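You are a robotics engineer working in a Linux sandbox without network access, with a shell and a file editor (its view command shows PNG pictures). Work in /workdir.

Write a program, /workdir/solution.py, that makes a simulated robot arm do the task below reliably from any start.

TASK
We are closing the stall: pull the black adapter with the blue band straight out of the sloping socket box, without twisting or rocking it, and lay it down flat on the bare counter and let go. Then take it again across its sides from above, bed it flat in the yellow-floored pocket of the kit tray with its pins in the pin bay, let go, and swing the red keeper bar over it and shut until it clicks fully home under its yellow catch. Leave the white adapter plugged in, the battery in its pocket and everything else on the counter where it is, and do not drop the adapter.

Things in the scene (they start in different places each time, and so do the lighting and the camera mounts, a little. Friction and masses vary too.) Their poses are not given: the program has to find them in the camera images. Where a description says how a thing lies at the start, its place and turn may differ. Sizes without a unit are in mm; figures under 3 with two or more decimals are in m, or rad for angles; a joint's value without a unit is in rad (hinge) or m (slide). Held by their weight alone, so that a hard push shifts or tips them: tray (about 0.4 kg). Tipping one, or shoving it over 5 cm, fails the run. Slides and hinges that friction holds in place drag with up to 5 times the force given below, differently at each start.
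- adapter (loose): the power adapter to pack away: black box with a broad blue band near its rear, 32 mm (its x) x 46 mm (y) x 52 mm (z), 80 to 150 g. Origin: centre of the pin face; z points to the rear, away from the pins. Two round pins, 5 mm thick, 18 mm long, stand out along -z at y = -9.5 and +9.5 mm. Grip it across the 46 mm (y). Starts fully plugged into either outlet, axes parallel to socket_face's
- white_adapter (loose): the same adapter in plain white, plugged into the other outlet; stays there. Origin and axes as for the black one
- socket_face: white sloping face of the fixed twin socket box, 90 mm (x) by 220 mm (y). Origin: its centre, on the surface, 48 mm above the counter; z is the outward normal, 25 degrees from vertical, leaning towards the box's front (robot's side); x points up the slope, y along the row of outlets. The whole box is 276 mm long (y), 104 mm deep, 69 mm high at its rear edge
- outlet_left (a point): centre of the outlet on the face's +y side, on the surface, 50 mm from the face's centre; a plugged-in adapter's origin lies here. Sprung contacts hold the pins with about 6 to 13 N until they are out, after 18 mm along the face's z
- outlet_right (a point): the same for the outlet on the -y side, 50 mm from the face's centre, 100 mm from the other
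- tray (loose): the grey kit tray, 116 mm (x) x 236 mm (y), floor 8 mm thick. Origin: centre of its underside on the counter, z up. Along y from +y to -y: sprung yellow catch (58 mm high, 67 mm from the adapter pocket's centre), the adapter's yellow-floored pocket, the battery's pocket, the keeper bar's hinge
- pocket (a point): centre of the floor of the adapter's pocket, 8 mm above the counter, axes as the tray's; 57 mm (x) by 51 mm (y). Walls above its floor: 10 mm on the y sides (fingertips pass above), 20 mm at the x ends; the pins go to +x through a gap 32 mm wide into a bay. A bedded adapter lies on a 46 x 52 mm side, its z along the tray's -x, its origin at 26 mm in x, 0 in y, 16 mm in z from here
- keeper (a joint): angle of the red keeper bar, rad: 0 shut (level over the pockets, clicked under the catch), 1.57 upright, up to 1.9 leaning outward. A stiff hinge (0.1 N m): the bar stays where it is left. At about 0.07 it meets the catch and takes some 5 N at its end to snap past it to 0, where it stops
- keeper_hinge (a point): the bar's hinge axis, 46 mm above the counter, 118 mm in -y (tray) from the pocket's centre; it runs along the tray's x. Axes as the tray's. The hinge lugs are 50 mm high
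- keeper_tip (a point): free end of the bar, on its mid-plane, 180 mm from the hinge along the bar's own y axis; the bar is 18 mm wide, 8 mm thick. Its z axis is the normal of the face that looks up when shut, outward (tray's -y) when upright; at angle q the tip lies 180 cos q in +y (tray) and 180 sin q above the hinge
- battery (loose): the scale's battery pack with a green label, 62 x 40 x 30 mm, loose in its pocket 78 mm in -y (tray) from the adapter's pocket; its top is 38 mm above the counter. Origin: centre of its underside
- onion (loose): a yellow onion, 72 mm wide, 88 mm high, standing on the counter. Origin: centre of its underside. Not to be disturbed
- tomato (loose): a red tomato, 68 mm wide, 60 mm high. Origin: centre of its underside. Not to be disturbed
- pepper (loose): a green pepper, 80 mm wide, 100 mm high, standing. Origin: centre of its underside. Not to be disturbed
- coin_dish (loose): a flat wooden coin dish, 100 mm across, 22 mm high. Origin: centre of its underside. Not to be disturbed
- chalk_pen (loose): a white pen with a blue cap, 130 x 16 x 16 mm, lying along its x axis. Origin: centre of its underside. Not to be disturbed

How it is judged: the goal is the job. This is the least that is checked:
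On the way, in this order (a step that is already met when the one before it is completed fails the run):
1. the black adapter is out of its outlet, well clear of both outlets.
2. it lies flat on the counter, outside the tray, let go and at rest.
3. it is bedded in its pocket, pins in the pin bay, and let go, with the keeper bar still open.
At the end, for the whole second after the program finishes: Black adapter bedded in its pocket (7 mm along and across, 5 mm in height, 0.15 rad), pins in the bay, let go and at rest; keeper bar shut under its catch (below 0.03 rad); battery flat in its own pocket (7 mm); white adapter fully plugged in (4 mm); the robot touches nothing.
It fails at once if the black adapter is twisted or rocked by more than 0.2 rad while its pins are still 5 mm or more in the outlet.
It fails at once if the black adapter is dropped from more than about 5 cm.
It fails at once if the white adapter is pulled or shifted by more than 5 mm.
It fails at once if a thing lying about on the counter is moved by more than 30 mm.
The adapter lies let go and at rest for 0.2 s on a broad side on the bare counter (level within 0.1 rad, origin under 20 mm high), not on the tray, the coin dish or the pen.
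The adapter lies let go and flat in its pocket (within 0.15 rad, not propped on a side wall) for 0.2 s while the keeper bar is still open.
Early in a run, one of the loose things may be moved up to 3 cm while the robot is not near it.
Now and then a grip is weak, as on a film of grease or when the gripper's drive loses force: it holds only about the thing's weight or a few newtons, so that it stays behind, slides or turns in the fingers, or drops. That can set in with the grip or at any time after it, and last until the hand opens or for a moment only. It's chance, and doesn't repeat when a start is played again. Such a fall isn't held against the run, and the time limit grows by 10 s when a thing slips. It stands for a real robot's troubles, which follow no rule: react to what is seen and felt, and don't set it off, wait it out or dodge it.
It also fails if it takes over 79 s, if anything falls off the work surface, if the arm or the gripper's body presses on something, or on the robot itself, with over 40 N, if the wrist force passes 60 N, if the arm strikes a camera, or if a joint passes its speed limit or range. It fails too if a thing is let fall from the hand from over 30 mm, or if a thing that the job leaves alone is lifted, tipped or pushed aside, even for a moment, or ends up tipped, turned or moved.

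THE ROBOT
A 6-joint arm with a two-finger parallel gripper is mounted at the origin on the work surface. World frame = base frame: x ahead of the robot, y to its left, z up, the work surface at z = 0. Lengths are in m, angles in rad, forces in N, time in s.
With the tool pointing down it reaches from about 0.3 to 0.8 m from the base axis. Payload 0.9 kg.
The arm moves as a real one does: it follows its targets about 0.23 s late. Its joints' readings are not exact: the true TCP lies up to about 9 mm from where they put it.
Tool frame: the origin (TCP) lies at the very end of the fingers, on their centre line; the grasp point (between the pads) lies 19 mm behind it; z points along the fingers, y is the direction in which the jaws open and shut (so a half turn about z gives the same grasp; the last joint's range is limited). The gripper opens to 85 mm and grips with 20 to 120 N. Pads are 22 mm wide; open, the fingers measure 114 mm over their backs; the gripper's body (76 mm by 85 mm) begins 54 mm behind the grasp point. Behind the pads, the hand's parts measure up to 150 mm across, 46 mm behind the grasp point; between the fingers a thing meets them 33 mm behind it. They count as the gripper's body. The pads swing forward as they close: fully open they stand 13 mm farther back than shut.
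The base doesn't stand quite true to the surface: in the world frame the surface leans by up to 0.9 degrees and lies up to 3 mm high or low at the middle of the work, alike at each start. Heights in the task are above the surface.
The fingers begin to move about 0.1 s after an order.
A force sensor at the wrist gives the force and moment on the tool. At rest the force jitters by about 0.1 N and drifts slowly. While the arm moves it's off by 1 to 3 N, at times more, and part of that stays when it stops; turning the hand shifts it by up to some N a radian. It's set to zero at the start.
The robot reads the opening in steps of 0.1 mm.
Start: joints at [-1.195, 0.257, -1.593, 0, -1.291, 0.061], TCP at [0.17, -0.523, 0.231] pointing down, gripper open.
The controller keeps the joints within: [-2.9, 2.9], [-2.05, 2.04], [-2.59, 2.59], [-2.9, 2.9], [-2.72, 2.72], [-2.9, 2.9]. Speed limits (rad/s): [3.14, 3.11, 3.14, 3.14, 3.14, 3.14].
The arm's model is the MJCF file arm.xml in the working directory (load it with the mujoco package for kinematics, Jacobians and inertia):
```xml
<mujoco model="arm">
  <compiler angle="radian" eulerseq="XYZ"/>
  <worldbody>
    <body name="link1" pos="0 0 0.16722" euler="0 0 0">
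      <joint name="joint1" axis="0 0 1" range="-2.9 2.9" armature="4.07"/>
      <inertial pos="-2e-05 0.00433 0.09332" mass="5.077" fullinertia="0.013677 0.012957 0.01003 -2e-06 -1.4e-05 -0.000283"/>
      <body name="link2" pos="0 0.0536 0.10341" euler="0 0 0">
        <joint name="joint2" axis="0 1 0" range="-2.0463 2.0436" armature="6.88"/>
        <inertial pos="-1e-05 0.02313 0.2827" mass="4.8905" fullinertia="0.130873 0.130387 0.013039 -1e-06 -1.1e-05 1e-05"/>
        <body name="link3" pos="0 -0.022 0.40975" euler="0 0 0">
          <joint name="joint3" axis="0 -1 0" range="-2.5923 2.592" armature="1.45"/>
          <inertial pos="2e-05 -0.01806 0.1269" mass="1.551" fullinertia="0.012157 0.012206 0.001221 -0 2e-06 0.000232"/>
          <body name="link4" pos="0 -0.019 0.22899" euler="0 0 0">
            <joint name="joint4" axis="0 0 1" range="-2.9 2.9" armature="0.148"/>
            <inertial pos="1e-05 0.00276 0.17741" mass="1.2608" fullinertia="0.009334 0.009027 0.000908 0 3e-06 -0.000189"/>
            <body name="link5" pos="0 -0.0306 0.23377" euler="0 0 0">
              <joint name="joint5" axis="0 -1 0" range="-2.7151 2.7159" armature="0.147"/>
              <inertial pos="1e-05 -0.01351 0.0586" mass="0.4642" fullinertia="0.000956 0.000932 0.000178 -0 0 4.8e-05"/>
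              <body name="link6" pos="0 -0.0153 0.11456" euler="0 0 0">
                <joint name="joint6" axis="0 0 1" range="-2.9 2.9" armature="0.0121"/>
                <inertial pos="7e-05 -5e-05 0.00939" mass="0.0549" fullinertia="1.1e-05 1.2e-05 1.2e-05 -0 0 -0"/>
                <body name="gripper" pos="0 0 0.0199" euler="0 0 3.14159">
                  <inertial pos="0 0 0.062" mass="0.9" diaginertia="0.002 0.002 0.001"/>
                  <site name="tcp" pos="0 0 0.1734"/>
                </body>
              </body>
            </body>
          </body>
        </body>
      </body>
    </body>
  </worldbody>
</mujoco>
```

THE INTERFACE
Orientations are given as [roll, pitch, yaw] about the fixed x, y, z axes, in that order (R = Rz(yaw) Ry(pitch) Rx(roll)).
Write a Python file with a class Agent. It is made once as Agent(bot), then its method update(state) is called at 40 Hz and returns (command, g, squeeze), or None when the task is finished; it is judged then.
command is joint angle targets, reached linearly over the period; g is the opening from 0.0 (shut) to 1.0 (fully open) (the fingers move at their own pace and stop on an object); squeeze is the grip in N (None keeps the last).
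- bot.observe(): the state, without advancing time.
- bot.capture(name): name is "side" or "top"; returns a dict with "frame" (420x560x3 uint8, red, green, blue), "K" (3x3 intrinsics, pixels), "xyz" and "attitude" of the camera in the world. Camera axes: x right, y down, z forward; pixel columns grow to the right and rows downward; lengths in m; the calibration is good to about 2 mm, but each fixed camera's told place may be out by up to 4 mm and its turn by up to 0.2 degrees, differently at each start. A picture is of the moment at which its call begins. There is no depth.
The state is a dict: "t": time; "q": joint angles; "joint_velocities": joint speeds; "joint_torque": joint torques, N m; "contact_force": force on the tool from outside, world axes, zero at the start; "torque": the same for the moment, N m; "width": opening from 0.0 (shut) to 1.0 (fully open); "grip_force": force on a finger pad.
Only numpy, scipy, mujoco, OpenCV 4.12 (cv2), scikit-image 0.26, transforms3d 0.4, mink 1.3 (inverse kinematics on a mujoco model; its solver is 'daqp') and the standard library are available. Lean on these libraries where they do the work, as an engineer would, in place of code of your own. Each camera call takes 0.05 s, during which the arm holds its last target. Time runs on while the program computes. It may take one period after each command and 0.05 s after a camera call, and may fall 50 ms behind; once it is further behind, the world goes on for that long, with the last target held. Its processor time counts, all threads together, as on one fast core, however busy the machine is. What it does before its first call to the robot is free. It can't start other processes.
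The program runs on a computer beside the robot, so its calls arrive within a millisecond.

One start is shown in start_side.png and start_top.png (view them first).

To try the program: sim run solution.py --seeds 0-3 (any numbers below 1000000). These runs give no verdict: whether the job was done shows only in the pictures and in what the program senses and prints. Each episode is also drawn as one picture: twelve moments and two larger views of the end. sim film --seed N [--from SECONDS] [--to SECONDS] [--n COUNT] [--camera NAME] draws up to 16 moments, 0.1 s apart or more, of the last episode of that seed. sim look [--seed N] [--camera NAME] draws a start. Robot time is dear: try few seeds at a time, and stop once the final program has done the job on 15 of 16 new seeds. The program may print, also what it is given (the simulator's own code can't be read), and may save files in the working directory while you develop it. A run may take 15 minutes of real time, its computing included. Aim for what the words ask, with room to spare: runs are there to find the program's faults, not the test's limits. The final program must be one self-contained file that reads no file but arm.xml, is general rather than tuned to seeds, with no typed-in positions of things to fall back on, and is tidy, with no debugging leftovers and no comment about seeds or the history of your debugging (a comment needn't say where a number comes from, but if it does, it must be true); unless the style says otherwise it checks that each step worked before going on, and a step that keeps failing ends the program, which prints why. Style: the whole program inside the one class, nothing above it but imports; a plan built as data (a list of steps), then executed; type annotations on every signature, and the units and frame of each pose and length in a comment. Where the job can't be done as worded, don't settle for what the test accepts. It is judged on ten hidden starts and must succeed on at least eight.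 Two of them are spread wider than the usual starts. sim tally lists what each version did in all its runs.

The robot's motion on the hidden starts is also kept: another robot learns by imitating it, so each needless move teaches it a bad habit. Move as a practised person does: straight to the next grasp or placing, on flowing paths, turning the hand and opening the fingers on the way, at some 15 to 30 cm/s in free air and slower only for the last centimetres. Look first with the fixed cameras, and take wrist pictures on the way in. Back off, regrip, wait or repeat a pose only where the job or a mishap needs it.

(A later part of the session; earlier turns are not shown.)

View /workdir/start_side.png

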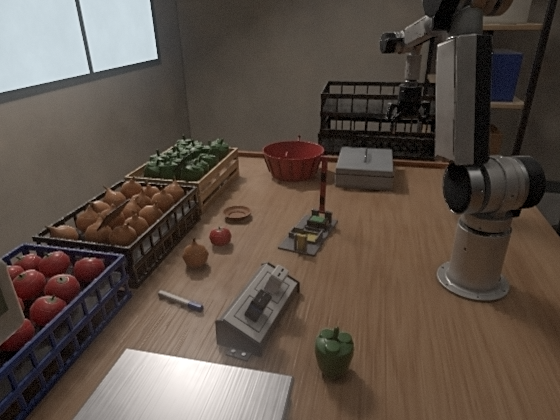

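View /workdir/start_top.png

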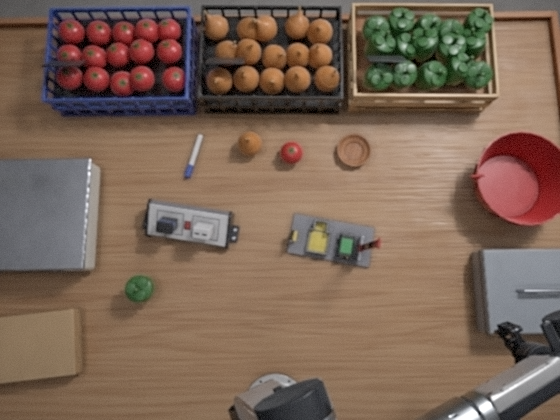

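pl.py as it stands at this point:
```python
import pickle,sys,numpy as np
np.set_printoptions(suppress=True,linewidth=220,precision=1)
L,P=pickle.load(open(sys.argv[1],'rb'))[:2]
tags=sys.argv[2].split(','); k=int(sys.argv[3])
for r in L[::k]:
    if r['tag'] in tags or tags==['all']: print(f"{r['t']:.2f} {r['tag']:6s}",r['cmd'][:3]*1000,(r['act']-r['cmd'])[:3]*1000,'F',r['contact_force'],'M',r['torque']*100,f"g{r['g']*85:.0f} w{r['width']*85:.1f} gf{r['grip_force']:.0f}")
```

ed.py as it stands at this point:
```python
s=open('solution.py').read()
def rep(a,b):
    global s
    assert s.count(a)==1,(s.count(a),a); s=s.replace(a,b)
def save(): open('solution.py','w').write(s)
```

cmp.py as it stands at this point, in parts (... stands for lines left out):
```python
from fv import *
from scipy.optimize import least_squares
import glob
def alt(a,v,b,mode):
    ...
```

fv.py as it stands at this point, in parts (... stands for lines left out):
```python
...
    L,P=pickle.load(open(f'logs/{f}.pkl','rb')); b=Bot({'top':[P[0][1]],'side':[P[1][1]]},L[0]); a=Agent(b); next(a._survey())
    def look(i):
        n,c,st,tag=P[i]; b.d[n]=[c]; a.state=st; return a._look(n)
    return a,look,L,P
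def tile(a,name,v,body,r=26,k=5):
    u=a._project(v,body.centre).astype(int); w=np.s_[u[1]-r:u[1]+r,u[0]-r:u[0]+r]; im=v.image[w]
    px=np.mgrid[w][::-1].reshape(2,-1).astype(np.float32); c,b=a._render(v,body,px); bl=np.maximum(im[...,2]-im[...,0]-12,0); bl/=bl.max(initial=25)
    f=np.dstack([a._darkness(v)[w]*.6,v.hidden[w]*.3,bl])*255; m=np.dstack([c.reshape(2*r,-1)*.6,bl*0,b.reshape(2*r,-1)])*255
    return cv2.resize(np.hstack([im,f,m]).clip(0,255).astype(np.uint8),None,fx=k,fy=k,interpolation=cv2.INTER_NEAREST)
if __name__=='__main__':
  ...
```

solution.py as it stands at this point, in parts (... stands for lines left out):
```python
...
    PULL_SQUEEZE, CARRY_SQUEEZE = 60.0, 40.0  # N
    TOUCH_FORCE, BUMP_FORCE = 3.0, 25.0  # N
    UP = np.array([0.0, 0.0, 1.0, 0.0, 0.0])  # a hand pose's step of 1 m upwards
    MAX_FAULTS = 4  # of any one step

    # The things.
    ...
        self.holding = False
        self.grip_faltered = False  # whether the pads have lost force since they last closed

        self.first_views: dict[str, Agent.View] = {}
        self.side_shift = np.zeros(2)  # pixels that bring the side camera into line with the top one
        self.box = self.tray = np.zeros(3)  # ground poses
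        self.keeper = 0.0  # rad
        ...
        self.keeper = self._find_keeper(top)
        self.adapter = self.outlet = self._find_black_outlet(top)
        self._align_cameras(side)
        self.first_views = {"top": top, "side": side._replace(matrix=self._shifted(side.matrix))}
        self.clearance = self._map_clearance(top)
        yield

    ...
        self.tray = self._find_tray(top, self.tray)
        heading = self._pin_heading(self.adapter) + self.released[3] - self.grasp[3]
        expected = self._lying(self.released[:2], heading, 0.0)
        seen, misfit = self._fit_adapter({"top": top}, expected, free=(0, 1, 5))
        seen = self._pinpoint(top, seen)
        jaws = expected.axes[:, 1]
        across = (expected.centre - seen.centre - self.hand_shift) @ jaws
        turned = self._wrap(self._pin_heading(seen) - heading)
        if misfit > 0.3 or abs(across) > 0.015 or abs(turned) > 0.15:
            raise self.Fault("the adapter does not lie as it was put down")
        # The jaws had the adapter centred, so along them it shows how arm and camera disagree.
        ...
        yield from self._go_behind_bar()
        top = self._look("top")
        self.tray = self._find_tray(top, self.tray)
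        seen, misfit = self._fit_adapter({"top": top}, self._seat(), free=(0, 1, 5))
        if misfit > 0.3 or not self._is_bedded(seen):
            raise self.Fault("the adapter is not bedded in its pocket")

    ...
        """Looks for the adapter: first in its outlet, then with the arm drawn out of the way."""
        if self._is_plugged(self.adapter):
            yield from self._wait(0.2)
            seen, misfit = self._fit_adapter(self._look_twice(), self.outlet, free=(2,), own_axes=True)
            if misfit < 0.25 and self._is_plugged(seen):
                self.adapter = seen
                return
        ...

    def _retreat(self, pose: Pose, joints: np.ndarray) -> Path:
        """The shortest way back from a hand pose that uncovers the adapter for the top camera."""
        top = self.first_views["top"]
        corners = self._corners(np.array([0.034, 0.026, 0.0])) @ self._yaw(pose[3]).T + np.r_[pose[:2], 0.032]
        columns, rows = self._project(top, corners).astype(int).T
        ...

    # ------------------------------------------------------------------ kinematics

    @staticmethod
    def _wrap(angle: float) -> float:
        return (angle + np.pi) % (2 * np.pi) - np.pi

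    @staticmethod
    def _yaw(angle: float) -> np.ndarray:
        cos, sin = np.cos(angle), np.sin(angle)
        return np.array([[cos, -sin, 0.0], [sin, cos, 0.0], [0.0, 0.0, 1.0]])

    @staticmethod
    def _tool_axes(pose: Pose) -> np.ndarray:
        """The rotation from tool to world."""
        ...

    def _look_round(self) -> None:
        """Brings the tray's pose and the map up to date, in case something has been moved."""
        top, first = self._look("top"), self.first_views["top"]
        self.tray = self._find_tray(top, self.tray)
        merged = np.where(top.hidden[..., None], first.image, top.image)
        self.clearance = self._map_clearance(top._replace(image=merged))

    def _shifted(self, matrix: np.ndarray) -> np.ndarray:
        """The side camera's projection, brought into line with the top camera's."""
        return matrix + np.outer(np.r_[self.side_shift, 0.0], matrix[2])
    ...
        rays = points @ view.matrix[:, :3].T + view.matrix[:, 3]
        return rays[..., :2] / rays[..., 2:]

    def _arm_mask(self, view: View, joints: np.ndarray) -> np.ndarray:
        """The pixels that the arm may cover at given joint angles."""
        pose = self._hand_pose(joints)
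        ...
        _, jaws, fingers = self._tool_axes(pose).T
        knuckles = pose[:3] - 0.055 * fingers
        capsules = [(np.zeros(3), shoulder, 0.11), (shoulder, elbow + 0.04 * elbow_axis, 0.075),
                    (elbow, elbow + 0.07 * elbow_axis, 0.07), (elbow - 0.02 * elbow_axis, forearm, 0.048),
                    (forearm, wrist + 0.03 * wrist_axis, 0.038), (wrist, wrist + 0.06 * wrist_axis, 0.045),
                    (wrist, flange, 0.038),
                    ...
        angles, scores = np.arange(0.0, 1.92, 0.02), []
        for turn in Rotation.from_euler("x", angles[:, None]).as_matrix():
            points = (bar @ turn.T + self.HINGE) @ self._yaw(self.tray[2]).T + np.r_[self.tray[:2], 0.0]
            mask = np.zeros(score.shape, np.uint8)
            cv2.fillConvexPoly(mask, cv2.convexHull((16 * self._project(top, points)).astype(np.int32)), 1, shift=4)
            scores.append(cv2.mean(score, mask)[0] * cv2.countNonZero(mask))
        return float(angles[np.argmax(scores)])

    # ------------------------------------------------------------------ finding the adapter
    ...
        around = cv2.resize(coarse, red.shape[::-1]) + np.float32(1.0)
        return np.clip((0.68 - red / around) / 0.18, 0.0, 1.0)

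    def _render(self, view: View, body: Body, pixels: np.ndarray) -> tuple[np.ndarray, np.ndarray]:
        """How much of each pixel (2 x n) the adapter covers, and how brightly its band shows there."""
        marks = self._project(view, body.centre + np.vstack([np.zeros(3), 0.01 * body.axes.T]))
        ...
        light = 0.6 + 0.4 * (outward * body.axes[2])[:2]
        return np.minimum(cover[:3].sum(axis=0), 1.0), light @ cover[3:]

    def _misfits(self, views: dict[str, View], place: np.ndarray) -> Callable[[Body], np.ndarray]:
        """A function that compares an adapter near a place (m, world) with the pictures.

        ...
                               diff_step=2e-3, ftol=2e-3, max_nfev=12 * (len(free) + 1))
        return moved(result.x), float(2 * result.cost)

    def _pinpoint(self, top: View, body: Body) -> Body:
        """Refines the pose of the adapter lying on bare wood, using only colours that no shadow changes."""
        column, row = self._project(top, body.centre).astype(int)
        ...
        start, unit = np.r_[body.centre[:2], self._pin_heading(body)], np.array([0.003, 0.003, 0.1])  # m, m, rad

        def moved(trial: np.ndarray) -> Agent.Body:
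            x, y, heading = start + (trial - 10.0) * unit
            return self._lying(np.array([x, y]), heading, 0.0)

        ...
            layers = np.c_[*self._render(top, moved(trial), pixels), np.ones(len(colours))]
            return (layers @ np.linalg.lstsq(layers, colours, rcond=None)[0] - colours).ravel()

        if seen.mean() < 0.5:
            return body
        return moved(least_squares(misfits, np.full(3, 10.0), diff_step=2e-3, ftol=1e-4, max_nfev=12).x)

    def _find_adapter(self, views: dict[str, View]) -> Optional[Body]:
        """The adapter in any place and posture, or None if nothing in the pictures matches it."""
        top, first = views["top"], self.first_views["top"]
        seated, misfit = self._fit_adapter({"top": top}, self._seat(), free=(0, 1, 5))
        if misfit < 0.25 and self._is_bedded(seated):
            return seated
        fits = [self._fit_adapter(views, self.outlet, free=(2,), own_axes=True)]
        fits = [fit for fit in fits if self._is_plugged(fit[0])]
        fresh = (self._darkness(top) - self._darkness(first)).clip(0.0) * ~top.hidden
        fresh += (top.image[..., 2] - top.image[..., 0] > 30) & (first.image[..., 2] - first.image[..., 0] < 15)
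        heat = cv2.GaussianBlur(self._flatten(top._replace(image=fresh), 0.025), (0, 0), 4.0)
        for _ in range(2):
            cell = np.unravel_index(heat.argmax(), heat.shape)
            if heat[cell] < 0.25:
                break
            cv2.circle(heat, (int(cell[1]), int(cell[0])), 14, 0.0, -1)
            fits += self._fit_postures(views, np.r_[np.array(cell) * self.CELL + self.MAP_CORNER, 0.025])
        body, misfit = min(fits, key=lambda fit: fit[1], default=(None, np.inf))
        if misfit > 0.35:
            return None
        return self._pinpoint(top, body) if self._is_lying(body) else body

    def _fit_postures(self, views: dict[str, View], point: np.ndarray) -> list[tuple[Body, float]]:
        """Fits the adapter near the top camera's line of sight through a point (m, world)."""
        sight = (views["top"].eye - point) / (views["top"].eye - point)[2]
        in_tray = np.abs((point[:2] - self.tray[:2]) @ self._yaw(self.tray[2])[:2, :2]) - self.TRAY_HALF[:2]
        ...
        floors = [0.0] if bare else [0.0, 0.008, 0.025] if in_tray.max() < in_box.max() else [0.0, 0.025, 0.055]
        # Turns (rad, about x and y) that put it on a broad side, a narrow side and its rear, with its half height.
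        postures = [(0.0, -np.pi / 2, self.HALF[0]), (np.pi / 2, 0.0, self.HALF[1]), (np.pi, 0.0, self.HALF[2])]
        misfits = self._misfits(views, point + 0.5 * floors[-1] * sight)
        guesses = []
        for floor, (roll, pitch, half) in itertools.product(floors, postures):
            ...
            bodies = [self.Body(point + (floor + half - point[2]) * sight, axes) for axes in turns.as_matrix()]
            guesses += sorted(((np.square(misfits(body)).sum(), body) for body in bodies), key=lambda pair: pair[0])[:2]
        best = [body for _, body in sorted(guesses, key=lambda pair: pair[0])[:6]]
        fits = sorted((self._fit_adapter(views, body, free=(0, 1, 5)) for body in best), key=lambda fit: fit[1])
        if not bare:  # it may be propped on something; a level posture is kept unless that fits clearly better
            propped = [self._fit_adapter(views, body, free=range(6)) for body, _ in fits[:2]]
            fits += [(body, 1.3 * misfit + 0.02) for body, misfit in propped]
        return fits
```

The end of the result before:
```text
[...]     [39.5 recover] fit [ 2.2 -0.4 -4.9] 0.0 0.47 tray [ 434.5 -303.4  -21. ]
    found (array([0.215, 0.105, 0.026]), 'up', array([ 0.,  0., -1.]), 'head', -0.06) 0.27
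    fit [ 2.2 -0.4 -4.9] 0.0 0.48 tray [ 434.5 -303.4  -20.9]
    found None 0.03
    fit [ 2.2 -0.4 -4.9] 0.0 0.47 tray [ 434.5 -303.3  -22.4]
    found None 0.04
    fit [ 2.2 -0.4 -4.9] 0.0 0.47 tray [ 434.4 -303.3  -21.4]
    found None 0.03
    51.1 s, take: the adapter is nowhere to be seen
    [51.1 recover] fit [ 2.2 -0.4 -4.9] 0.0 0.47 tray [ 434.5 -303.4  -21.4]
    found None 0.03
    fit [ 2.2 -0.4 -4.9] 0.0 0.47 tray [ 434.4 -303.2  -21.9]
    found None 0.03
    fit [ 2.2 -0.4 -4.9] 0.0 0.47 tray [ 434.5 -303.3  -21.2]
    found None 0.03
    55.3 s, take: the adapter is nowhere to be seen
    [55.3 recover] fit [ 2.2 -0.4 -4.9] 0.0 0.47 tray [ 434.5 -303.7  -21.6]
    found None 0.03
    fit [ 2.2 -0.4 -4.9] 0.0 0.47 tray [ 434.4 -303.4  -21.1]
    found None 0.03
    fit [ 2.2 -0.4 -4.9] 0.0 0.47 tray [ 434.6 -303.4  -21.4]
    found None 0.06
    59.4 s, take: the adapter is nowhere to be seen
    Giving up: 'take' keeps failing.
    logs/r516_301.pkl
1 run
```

```bash
cd /workdir; cat > rv.py <<'E'
from fv import *
R=[]
for x in sys.argv[1:]:
    f,idx=x.split(':'); a,look,L,P=load(f); pairs=[i for i in range(2,len(P)-1) if P[i][0]=='top' and P[i+1][0]=='side']; print(f,[(i,round(P[i][2]['t'],1)) for i in pairs])
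    for k in map(int,idx.split(',')):
        V={'top':look(pairs[k]),'side':look(pairs[k]+1)}; a.tray=a._find_tray(V['top'],a.tray); t=time.process_time(); b=a._find_adapter(V); t=time.process_time()-t
        if b is None: print(k,None); continue
        print(k,b.centre,b.axes[2],round(a._pin_heading(b),2),[round(np.square(a._misfits({n:V[n]},b.centre)(b)).sum(),2) for n in V],round(t,2))
        R.append(np.hstack([tile(a,n,V[n],b,30,4) for n in V]))
cv2.imwrite('m.png',np.vstack(R)[...,::-1])
E
python rv.py r545_244:1,2,9,10 r516_301:0,1,2,4; python pl.py logs/r545_244.pkl recover 3 | awk '$1>10.3 && $1<12.3'
```

View /workdir/m.png

```text
r545_244 [(3, 7.4), (5, 8.8), (7, 13.8), (9, 15.1), (11, 19.5), (13, 20.8), (15, 25.2), (17, 26.4), (19, 30.8), (22, 46.8), (24, 52.9), (26, 56.3)]
1 [0.34  0.148 0.026] [ 0.  0. -1.] 0.07 [np.float64(0.11), np.float64(0.11)] 1.09
2 [0.338 0.149 0.026] [ 0.  0. -1.] 0.07 [np.float64(0.1), np.float64(0.11)] 0.57
9 [0.372 0.05  0.023] [0. 1. 0.] 0.34 [np.float64(0.1), np.float64(0.24)] 0.25
10 [ 0.455 -0.158  0.034] [-0.  0. -1.] -3.01 [np.float64(0.09), np.float64(0.17)] 0.5
r516_301 [(4, 15.5), (6, 20.2), (9, 30.3), (11, 35.8), (13, 41.4), (15, 47.7), (17, 49.1), (19, 51.1), (21, 51.8), (23, 53.2), (25, 55.3), (27, 56.0), (29, 57.4), (31, 59.4), (33, 59.4)]
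0 [ 0.452 -0.105  0.023] [0. 1. 0.] -2.04 [np.float64(0.07), np.float64(0.35)] 0.21
1 [ 0.452 -0.105  0.023] [0. 1. 0.] 1.01 [np.float64(0.07), np.float64(0.36)] 0.2
2 [ 0.466 -0.071  0.023] [0. 1. 0.] 0.13 [np.float64(0.07), np.float64(0.29)] 0.41
4 [0.215 0.105 0.026] [ 0.  0. -1.] -0.06 [np.float64(6.0), np.float64(0.49)] 0.3
10.32 recover [306.3  81.2 187.6] [-9.6 -9.9  4.4] F [ 0.4 -3.3  0.5] M [6.  2.5 7.7] g0 w0.0 gf0
10.39 recover [312.4  87.5 184.2] [-9.2 -9.6  4.4] F [ 4.1 -2.6 -0.3] M [5.4 2.2 7.2] g0 w0.0 gf0
10.47 recover [318.5  93.7 180.8] [-9.1 -9.4  4.2] F [ 2.8 -4.6 -0.6] M [6.8 2.4 7.6] g0 w0.0 gf0
10.54 recover [324.5 100.  177.4] [-9.1 -9.3  4.1] F [ 2.4 -3.8 -0.9] M [6.3 3.1 6.8] g0 w0.0 gf0
10.62 recover [330.6 106.3 174.1] [-9.1 -9.3  4.1] F [ 2.2 -3.2 -0.7] M [6.  3.3 6.2] g0 w0.0 gf0
10.69 recover [336.7 112.5 170.7] [-9.1 -9.4  4.2] F [ 1.5 -2.9 -0.6] M [5.1 4.7 7.8] g0 w0.0 gf0
10.77 recover [342.7 118.8 167.3] [-9.1 -9.4  4.3] F [ 1.9 -4.   1.2] M [4.7 4.4 7. ] g0 w0.0 gf0
10.84 recover [348.8 125.1 163.9] [-9.1 -9.4  4.3] F [ 2.  -2.4 -1.1] M [5.6 5.  6.8] g0 w0.0 gf0
10.92 recover [354.9 131.3 160.5] [-9.1 -9.4  4.3] F [ 2.8 -0.8 -0.3] M [5.3 5.9 5.8] g0 w0.0 gf0
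10.99 recover [360.9 137.5 156.9] [-9.1 -9.4  4.5] F [ 3.7 -1.2 -1.5] M [4.8 4.8 5.3] g0 w0.0 gf0
11.07 recover [366.3 143.1 151.7] [-8.4 -8.7  6.3] F [ 2.2 -1.9 -0.9] M [5.4 6.  5. ] g0 w0.0 gf0
11.14 recover [370.4 147.3 142.6] [-6.6 -7.  10.9] F [ 4.9 -1.6  1.9] M [3.9 4.5 6.3] g0 w0.0 gf0
11.22 recover [372.7 149.8 129.2] [-4.  -4.4 17.2] F [ 3.1 -0.9  0.1] M [6.6 4.6 4.2] g0 w0.0 gf0
11.29 recover [373.6 150.7 113.6] [-0.9 -1.6 22.1] F [ 3.9 -1.9  0.2] M [5.4 4.5 3.3] g0 w0.0 gf0
11.37 recover [373.7 150.8  99.2] [ 2.1  0.6 22.9] F [ 3.2 -1.6  1.5] M [6.6 0.8 2.8] g0 w0.0 gf0
11.44 recover [373.7 150.8  87.6] [ 1.5  0.5 18.5] F [ 2.6 -1.2 -1.2] M [4.2 5.6 3.1] g0 w0.0 gf0
11.52 recover [373.6 150.8  78.3] [ 0.2 -0.2 13.8] F [ 2.9 -1.4 -1. ] M [2.9 6.5 3.2] g0 w0.0 gf0
11.59 recover [373.  150.8  70.5] [ 0.4 -0.4 10.7] F [ 3.9 -2.1  0.5] M [3.2 6.5 3.3] g0 w0.0 gf0
11.67 recover [371.3 150.6  65. ] [ 2.  -0.2  8. ] F [ 2.7 -1.  -0.8] M [3.9 4.7 3.6] g0 w0.0 gf0
11.74 recover [368.3 150.4  62.3] [3.9 0.  4.4] F [ 3.7 -1.2 -0.4] M [4.5 4.4 3.3] g0 w0.0 gf0
11.82 recover [370.9 150.4  65.1] [ 0.   0.4 -1.6] F [ 7.3 -5.  26.4] M [-81.9 -35.8  10.1] g0 w-0.0 gf14
11.89 recover [370.9 150.4  65.7] [ 0.3  0.7 -2. ] F [ 6.2 -4.9 21.7] M [-75.9 -24.7   9.2] g0 w-0.0 gf11
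11.97 recover [370.9 150.4  68.5] [-0.2  0.5 -4.6] F [ 6.3 -3.4 15.4] M [-44.4 -21.4   7.7] g0 w-0.0 gf8
12.04 recover [370.9 150.4  75.3] [ -1.7  -0.3 -10.3] F [ 3.9 -1.1 -0.9] M [3.4 8.  4.4] g0 w-0.0 gf0
12.12 recover [370.9 150.4  86.3] [ -3.4  -1.2 -17.1] F [ 3.3 -1.  -0.9] M [1.9 6.  5.1] g0 w-0.0 gf0
12.19 recover [370.9 150.4 100.2] [ -2.4  -0.6 -20.7] F [ 4.5 -2.3 -0.3] M [4.7 5.7 3. ] g0 w0.0 gf0
12.27 recover [370.9 150.4 115.1] [ -1.    0.1 -21.7] F [ 3.9 -2.4 -0.2] M [5.3 6.9 3.7] g0 w0.0 gf0
```

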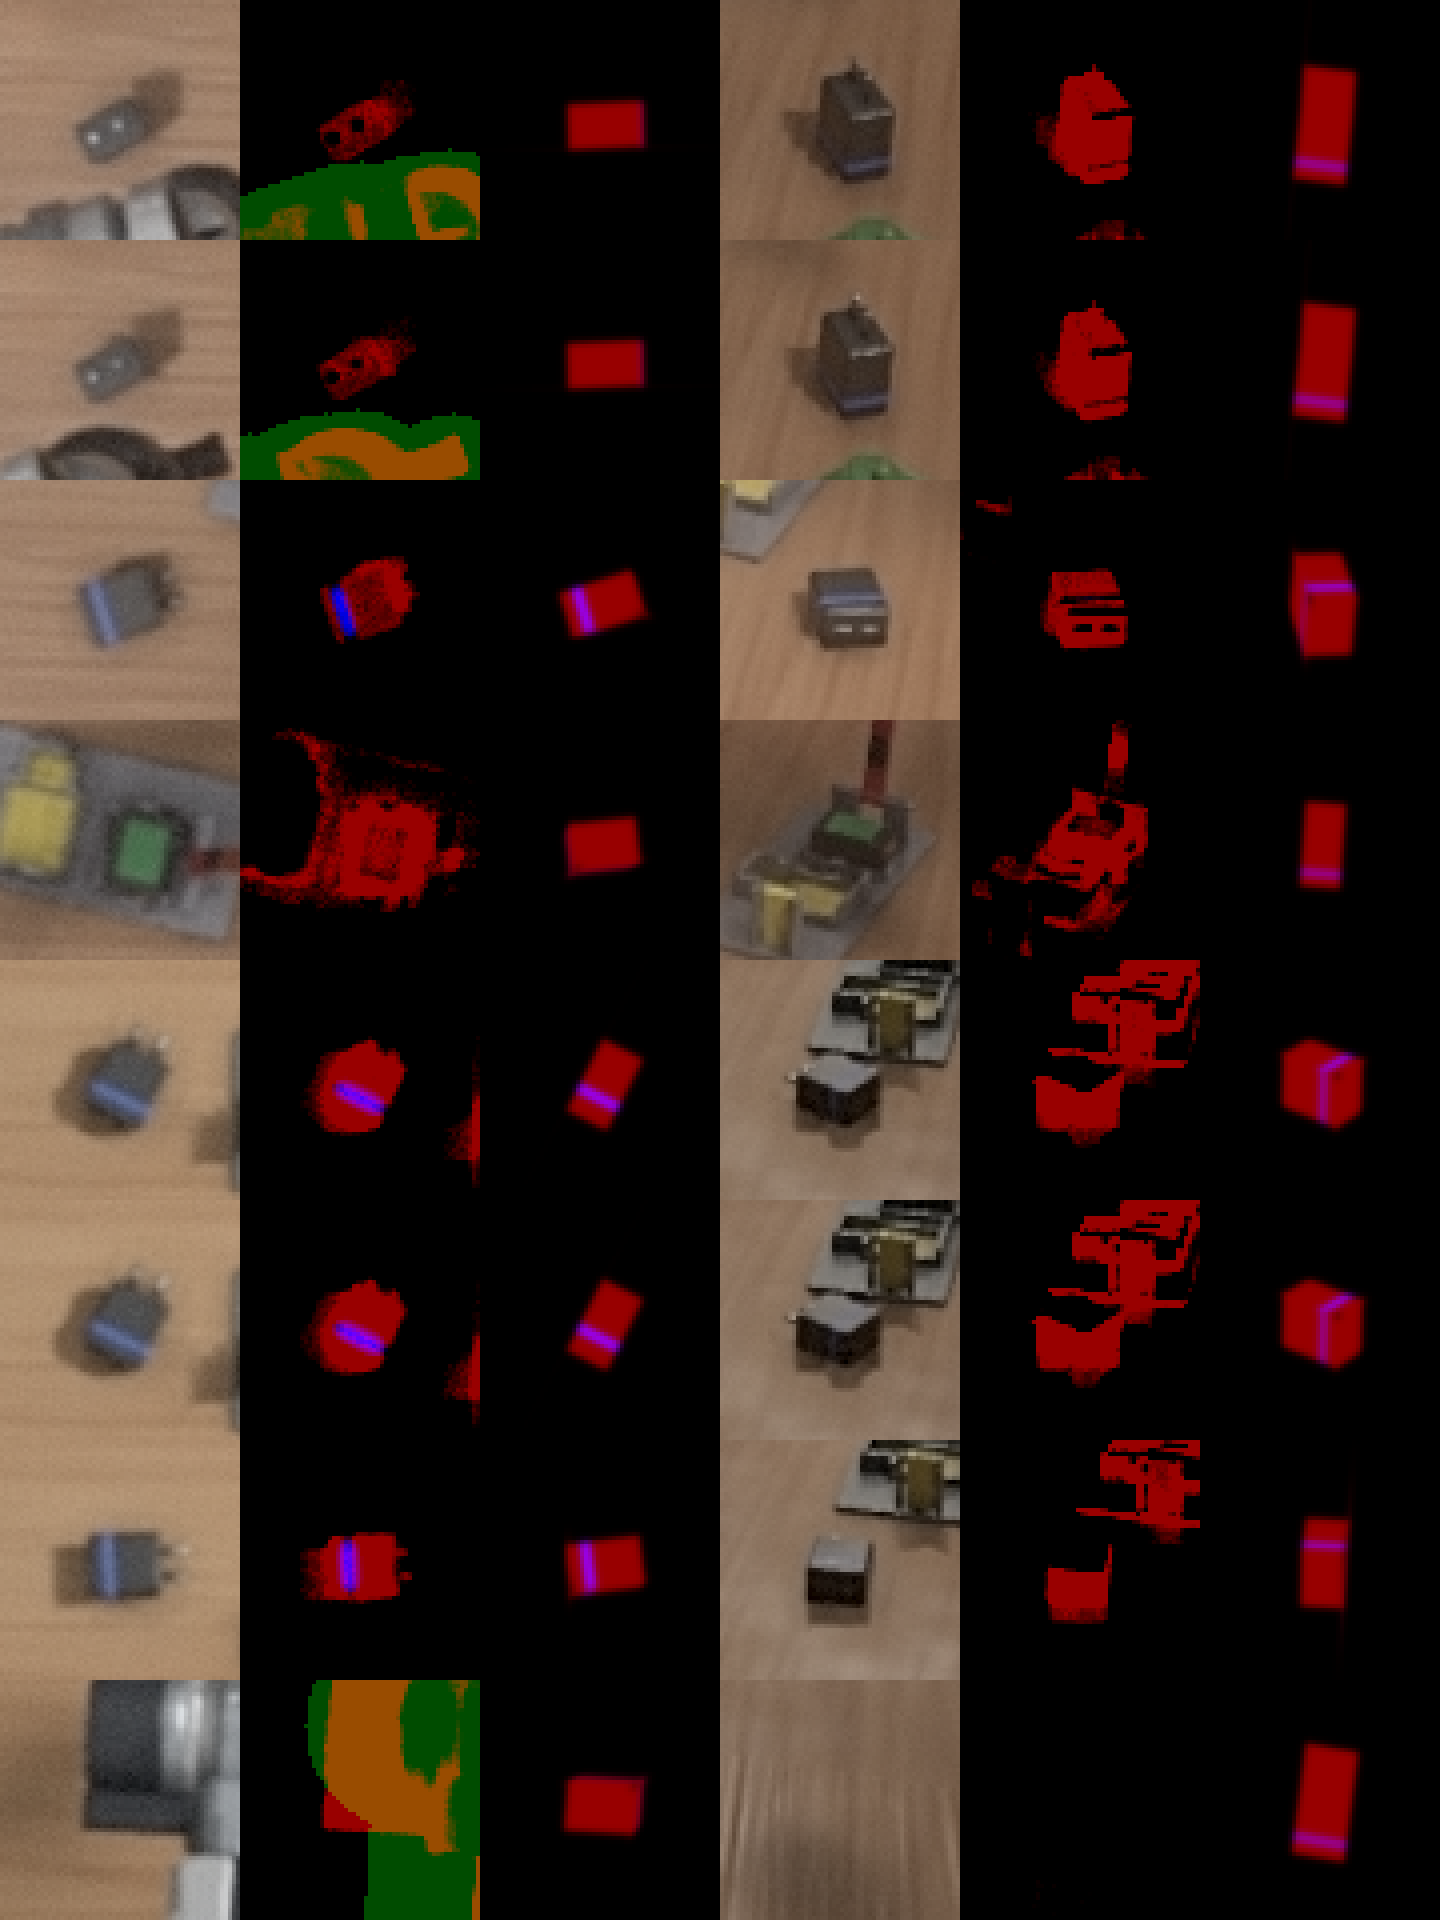

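```bash
cd /workdir; python - <<'E'
from ed import *
def between(a,b,new):
    import ed
    i=ed.s.index(a); j=ed.s.index(b,i); rep(ed.s[i:j],new)
between('''    @staticmethod
    def _darkness(''','''    def _render(''','''    def _without_adapter(self, view: View) -> View:
        """A first picture with the plugged adapter painted over: the scene against which it is looked for."""
        corners = self._corners(self.HALF + 0.004) @ self.outlet.axes.T + self.outlet.centre
        face = self._project(view, self._face_outline(self.box)).astype(np.int32)
        white = np.percentile(view.image[self._hull_mask(view, face)], 70, axis=0)
        image = np.where(self._hull_mask(view, self._project(view, corners))[..., None], white, view.image)
        return view._replace(image=cv2.GaussianBlur(image.astype(np.float32), (0, 0), 0.6))

    def _cues(self, image: np.ndarray, empty: np.ndarray, wood: np.ndarray) -> tuple[np.ndarray, ...]:
        """Compares a picture with the empty scene, given the colour of the wood.

        Returns, per pixel, how much it looks like the adapter's body (0 to 1), how far that can be
        trusted (0 to 1), and how much of the band's blue it has (grey levels).
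        """
        warmth, warmth_before = ((one[..., 0] - one[..., 2]) / (one[..., 0] + one[..., 2] + 5.0)
                                 for one in (image, empty))
        shade = image[..., 0] / (empty[..., 0] + 1.0)
        # On wood it shows as a loss of colour, which no shadow brings; on grey and white only as darkness.
        on_wood = np.clip((warmth_before - 0.06) / 0.08, 0.0, 1.0)
        greyed = np.maximum((0.88 - warmth / np.maximum(warmth_before, 0.06)) / 0.35, (0.40 - shade) / 0.1)
        body = on_wood * greyed.clip(0.0, 1.0) + (1 - on_wood) * np.clip((0.78 - shade) / 0.2, 0.0, 1.0)
        trust = on_wood + 0.7 * (1 - on_wood) * np.clip((empty[..., 0] / wood[0] - 0.4) / 0.2, 0.0, 1.0)
        purple = np.cross([1.0, 1.0, 1.0], wood)  # a colour axis on which wood and grey are both 0
        blue = np.minimum(image @ (2.0 * purple / purple[2]), image[..., 2] - image[..., 0] * wood[2] / wood[0])
        return body, trust, np.maximum(blue - 8.0, 0.0)

    def _wood_colour(self, view: View) -> np.ndarray:
        return np.median(self._flatten(view, 0.0)[40:140:3, 60:240:3], axis=(0, 1))

''')
between('''    def _misfits(''','''    def _pinpoint(''','''    def _misfits(self, views: dict[str, View], place: np.ndarray) -> tuple[Callable[[Body], np.ndarray], float]:
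        """A function that compares an adapter near a place (m, world) with the pictures.

        With it comes the sum of squares that the pictures leave if there is no adapter at all.
        """
        patches, unexplained = [], 0.0
        for name, view in views.items():
            scale = view.focal / np.linalg.norm(place - view.eye)  # pixels per m
            radius, size = int(0.062 * scale), np.array(view.hidden.shape[::-1])
            column, row = np.clip(self._project(view, place).astype(int), radius, size - radius - 1)
            window = np.s_[row - radius:row + radius + 1, column - radius:column + radius + 1]
            seen = ~view.hidden[window]
            cues = self._cues(view.image[window], self.empty_views[name].image[window], self.wood[name])
            body, trust, blue = (cue[seen] for cue in cues)
            weight = (1.0 if name == "top" else 0.6) / (0.05 * scale)
            blue = blue / blue.max(initial=30.0)
            patches.append((view, np.mgrid[window][::-1, seen].astype(np.float32), body, trust, blue, weight))
            unexplained += weight ** 2 * (np.square(trust * body).sum() + np.square(1.5 * blue).sum())

        def misfits(adapter: Agent.Body) -> np.ndarray:
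            parts = [np.zeros(6)]
            for view, pixels, body, trust, blue, weight in patches:
                cover, band = self._render(view, adapter, pixels)
                gain = np.clip(band @ blue / (band @ band + 1e-6), 0.5, 2.5)
                parts += [weight * trust * (cover - body), 1.5 * weight * (gain * band - blue)]
            return np.concatenate(parts)

        return misfits, float(unexplained)

    def _fit_adapter(self, views: dict[str, View], guess: Body, free: Sequence[int],
                     own_axes: bool = False) -> tuple[Body, float]:
        """Refines an adapter pose, and returns it with its match: near 1 in full view, under 0 if absent.

        free picks from shifts along x, y, z and turns about them, in the world or the adapter's own axes.
        """
        misfits, unexplained = self._misfits(views, guess.centre)
        frame = guess.axes if own_axes else np.eye(3)
        choice = np.diag([0.005] * 3 + [0.2] * 3)[list(free)]  # m and rad per unit of the search

        def moved(trial: np.ndarray) -> Agent.Body:
            shift, turn = (trial @ choice).reshape(2, 3) @ frame.T
            return self.Body(guess.centre + shift, Rotation.from_rotvec(turn).as_matrix() @ guess.axes)

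        best, rest = self._minimise(lambda trial: misfits(moved(trial)), len(free))
        return moved(best), unexplained - rest

    @staticmethod
    def _minimise(misfits: Callable[[np.ndarray], np.ndarray], size: int) -> tuple[np.ndarray, float]:
        """Least squares from zero, over parameters of about unit scale: the best ones and the sum of squares."""
        def slopes(trial: np.ndarray) -> np.ndarray:
            return approx_fprime(trial, misfits, 0.03).reshape(-1, size)

        result = least_squares(misfits, np.zeros(size), slopes, ftol=5e-4, max_nfev=10)
        return result.x, float(2 * result.cost)

''')
rep("import least_squares","import approx_fprime, least_squares")
rep("start + (trial - 10.0) * unit","start + trial * unit")
rep('''        if seen.mean() < 0.5:
            return body
        return moved(least_squares(misfits, np.full(3, 10.0), diff_step=2e-3, ftol=1e-4, max_nfev=12).x)
''','''        return moved(self._minimise(misfits, 3)[0]) if seen.mean() > 0.5 else body
''')
between('''    def _find_adapter(''','''    def _fit_postures(''','''    def _find_adapter(self, views: dict[str, View]) -> Optional[Body]:
        """The adapter in any place and posture, or None if nothing in the pictures matches it."""
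        top = views["top"]
        seated, match = self._fit_adapter({"top": top}, self._seat(), free=(0, 1, 5))
        if match > self.GOOD_MATCH and self._is_bedded(seated):
            return seated
        plugged, match = self._fit_adapter(views, self.outlet, free=(2,), own_axes=True)
        if match > self.GOOD_MATCH and self._is_plugged(plugged):
            return plugged
        body, trust, blue = self._cues(top.image, self.empty_views["top"].image, self.wood["top"])
        fresh = (body * (trust + np.minimum(blue / 20.0, 3.0)) * ~top.hidden).astype(np.float32)
        heat = cv2.GaussianBlur(self._flatten(top._replace(image=fresh), 0.025), (0, 0), 4.0)
        fits = []
        for _ in range(2):
            cell = np.unravel_index(heat.argmax(), heat.shape)
            if heat[cell] > 0.25:
                cv2.circle(heat, (int(cell[1]), int(cell[0])), 14, 0.0, -1)
                fits += self._fit_postures(views, np.r_[np.array(cell) * self.CELL + self.MAP_CORNER, 0.025])
        found, match = max(fits, key=lambda fit: fit[1], default=(None, 0.0))
        if match < self.GOOD_MATCH:
            return None
        return self._pinpoint(top, found) if self._is_lying(found) else found

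''')
rep("misfits = self._misfits(views, point + 0.5 * floors[-1] * sight)","misfits, _ = self._misfits(views, point + 0.5 * floors[-1] * sight)")
rep("for body in best), key=lambda fit: fit[1])","for body in best), key=lambda fit: -fit[1])")
rep("fits += [(body, 1.3 * misfit + 0.02) for body, misfit in propped]","fits += [(body, match - 0.06) for body, match in propped]")
rep("    MAX_FAULTS = 4","    GOOD_MATCH = 0.3  # of the adapter's model with the pictures\n    MAX_FAULTS = 4")
rep("seen, misfit = self._fit_adapter({\"top\": top}, expected","seen, match = self._fit_adapter({\"top\": top}, expected")
rep("if misfit > 0.3 or abs(across)","if match < self.GOOD_MATCH or abs(across)")
rep("seen, misfit = self._fit_adapter({\"top\": top}, self._seat()","seen, match = self._fit_adapter({\"top\": top}, self._seat()")
rep("if misfit > 0.3 or not","if match < self.GOOD_MATCH / 2 or not")
rep("seen, misfit = self._fit_adapter(self._look_twice()","seen, match = self._fit_adapter(self._look_twice()")
rep("if misfit < 0.25 and self._is_plugged(seen)","if match > self.GOOD_MATCH / 2 and self._is_plugged(seen)")
rep('''        self.first_views = {"top": top, "side": side._replace(matrix=self._shifted(side.matrix))}
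''','''        side = side._replace(matrix=self._shifted(side.matrix))
        self.empty_views = {"top": self._without_adapter(top), "side": self._without_adapter(side)}
        self.wood = {name: self._wood_colour(view) for name, view in self.empty_views.items()}
''')
rep("        self.first_views: dict[str, Agent.View] = {}\n","        self.empty_views: dict[str, Agent.View] = {}  # the scene without the adapter, by camera\n        self.wood: dict[str, np.ndarray] = {}  # the counter's colour, by camera\n")
between('''        top, first = self._look("top"), self.first_views["top"]''','''    def _shifted''','''        top, empty = self._look("top"), self.empty_views["top"]
        self.tray = self._find_tray(top, self.tray)
        fresh = self._without_adapter(top).image
        self.empty_views["top"] = empty._replace(image=np.where(top.hidden[..., None], empty.image, fresh))
        self.clearance = self._map_clearance(self.empty_views["top"])

''')
import ed
ed.s=ed.s.replace('self.first_views["top"]','self.empty_views["top"]')
rep('''            mask = np.zeros(score.shape, np.uint8)
            cv2.fillConvexPoly(mask, cv2.convexHull((16 * self._project(top, points)).astype(np.int32)), 1, shift=4)
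            scores.append(cv2.mean(score, mask)[0] * cv2.countNonZero(mask))
''','''            scores.append(score[self._hull_mask(top, self._project(top, points))].sum())
''')
rep('''    def _arm_mask(''','''    @staticmethod
    def _hull_mask(view: View, pixels: np.ndarray) -> np.ndarray:
        """True inside the convex hull of some pixels (column, row)."""
        mask = np.zeros(view.image.shape[:2], np.uint8)
        return cv2.fillConvexPoly(mask, cv2.convexHull((16 * pixels).astype(np.int32)), 1, shift=4).view(bool)

    def _arm_mask(''')
rep("self._project(view, self._face_outline(self.box)).astype(np.int32)","self._project(view, self._face_outline(self.box))")
rep("(elbow, elbow + 0.07 * elbow_axis, 0.07)","(elbow, elbow + 0.08 * elbow_axis, 0.08)")
save()
E
sed -i 's/first_views/empty_views/g' off.py ov.py fv.py cmp.py
python - <<'E'
s=open('/workdir/fv.py').read()
s=s.replace("bl=np.maximum(im[...,2]-im[...,0]-12,0); bl/=bl.max(initial=25)","bo,tr,bl=a._cues(im,a.empty_views[name].image[w],a.wood[name]); bl/=bl.max(initial=30)").replace("a._darkness(v)[w]*.6","bo*tr*.6")
s=s.replace("    return a,look,L,P","    a.state=P[2][2]; b.d['top']=[P[2][1]]; a._look_round()\n    return a,look,L,P")
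open('/workdir/fv.py','w').write(s)
s=open('/workdir/rv.py').read()
s=s.replace("[round(np.square(a._misfits({n:V[n]},b.centre)(b)).sum(),2) for n in V]","[round(float(u-np.square(m(b)).sum()),2) for m,u in (a._misfits({n:V[n]},b.centre) for n in V)]")
open('/workdir/rv.py','w').write(s)
E
python rv.py r545_244:0,1,2,9,10 r516_301:0,2,4 r534_138:1 r596_171:0
```

View /workdir/m.png

```text
r545_244 [(3, 7.4), (5, 8.8), (7, 13.8), (9, 15.1), (11, 19.5), (13, 20.8), (15, 25.2), (17, 26.4), (19, 30.8), (22, 46.8), (24, 52.9), (26, 56.3)]
0 None
1 [0.334 0.157 0.026] [-0.  0. -1.] -2.89 [0.51, 0.04] 0.26
2 [0.333 0.157 0.026] [-0.  0. -1.] -2.89 [0.49, -0.01] 0.27
9 [0.368 0.055 0.016] [1. 0. 0.] 0.17 [0.99, 0.08] 0.23
10 [0.368 0.055 0.016] [1. 0. 0.] 0.16 [1.0, 0.09] 0.22
r516_301 [(4, 15.5), (6, 20.2), (9, 30.3), (11, 35.8), (13, 41.4), (15, 47.7), (17, 49.1), (19, 51.1), (21, 51.8), (23, 53.2), (25, 55.3), (27, 56.0), (29, 57.4), (31, 59.4), (33, 59.4)]
0 [ 0.453 -0.107  0.016] [1. 0. 0.] -0.45 [1.28, 0.37] 0.16
2 [ 0.469 -0.072  0.016] [1. 0. 0.] -1.48 [1.23, 0.28] 0.26
4 None
r534_138 [(3, 8.1), (5, 9.8), (9, 31.0)]
1 [ 0.386 -0.099  0.016] [1. 0. 0.] -0.94 [1.3, -0.05] 0.26
r596_171 [(3, 7.2), (8, 26.9)]
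0 None
```

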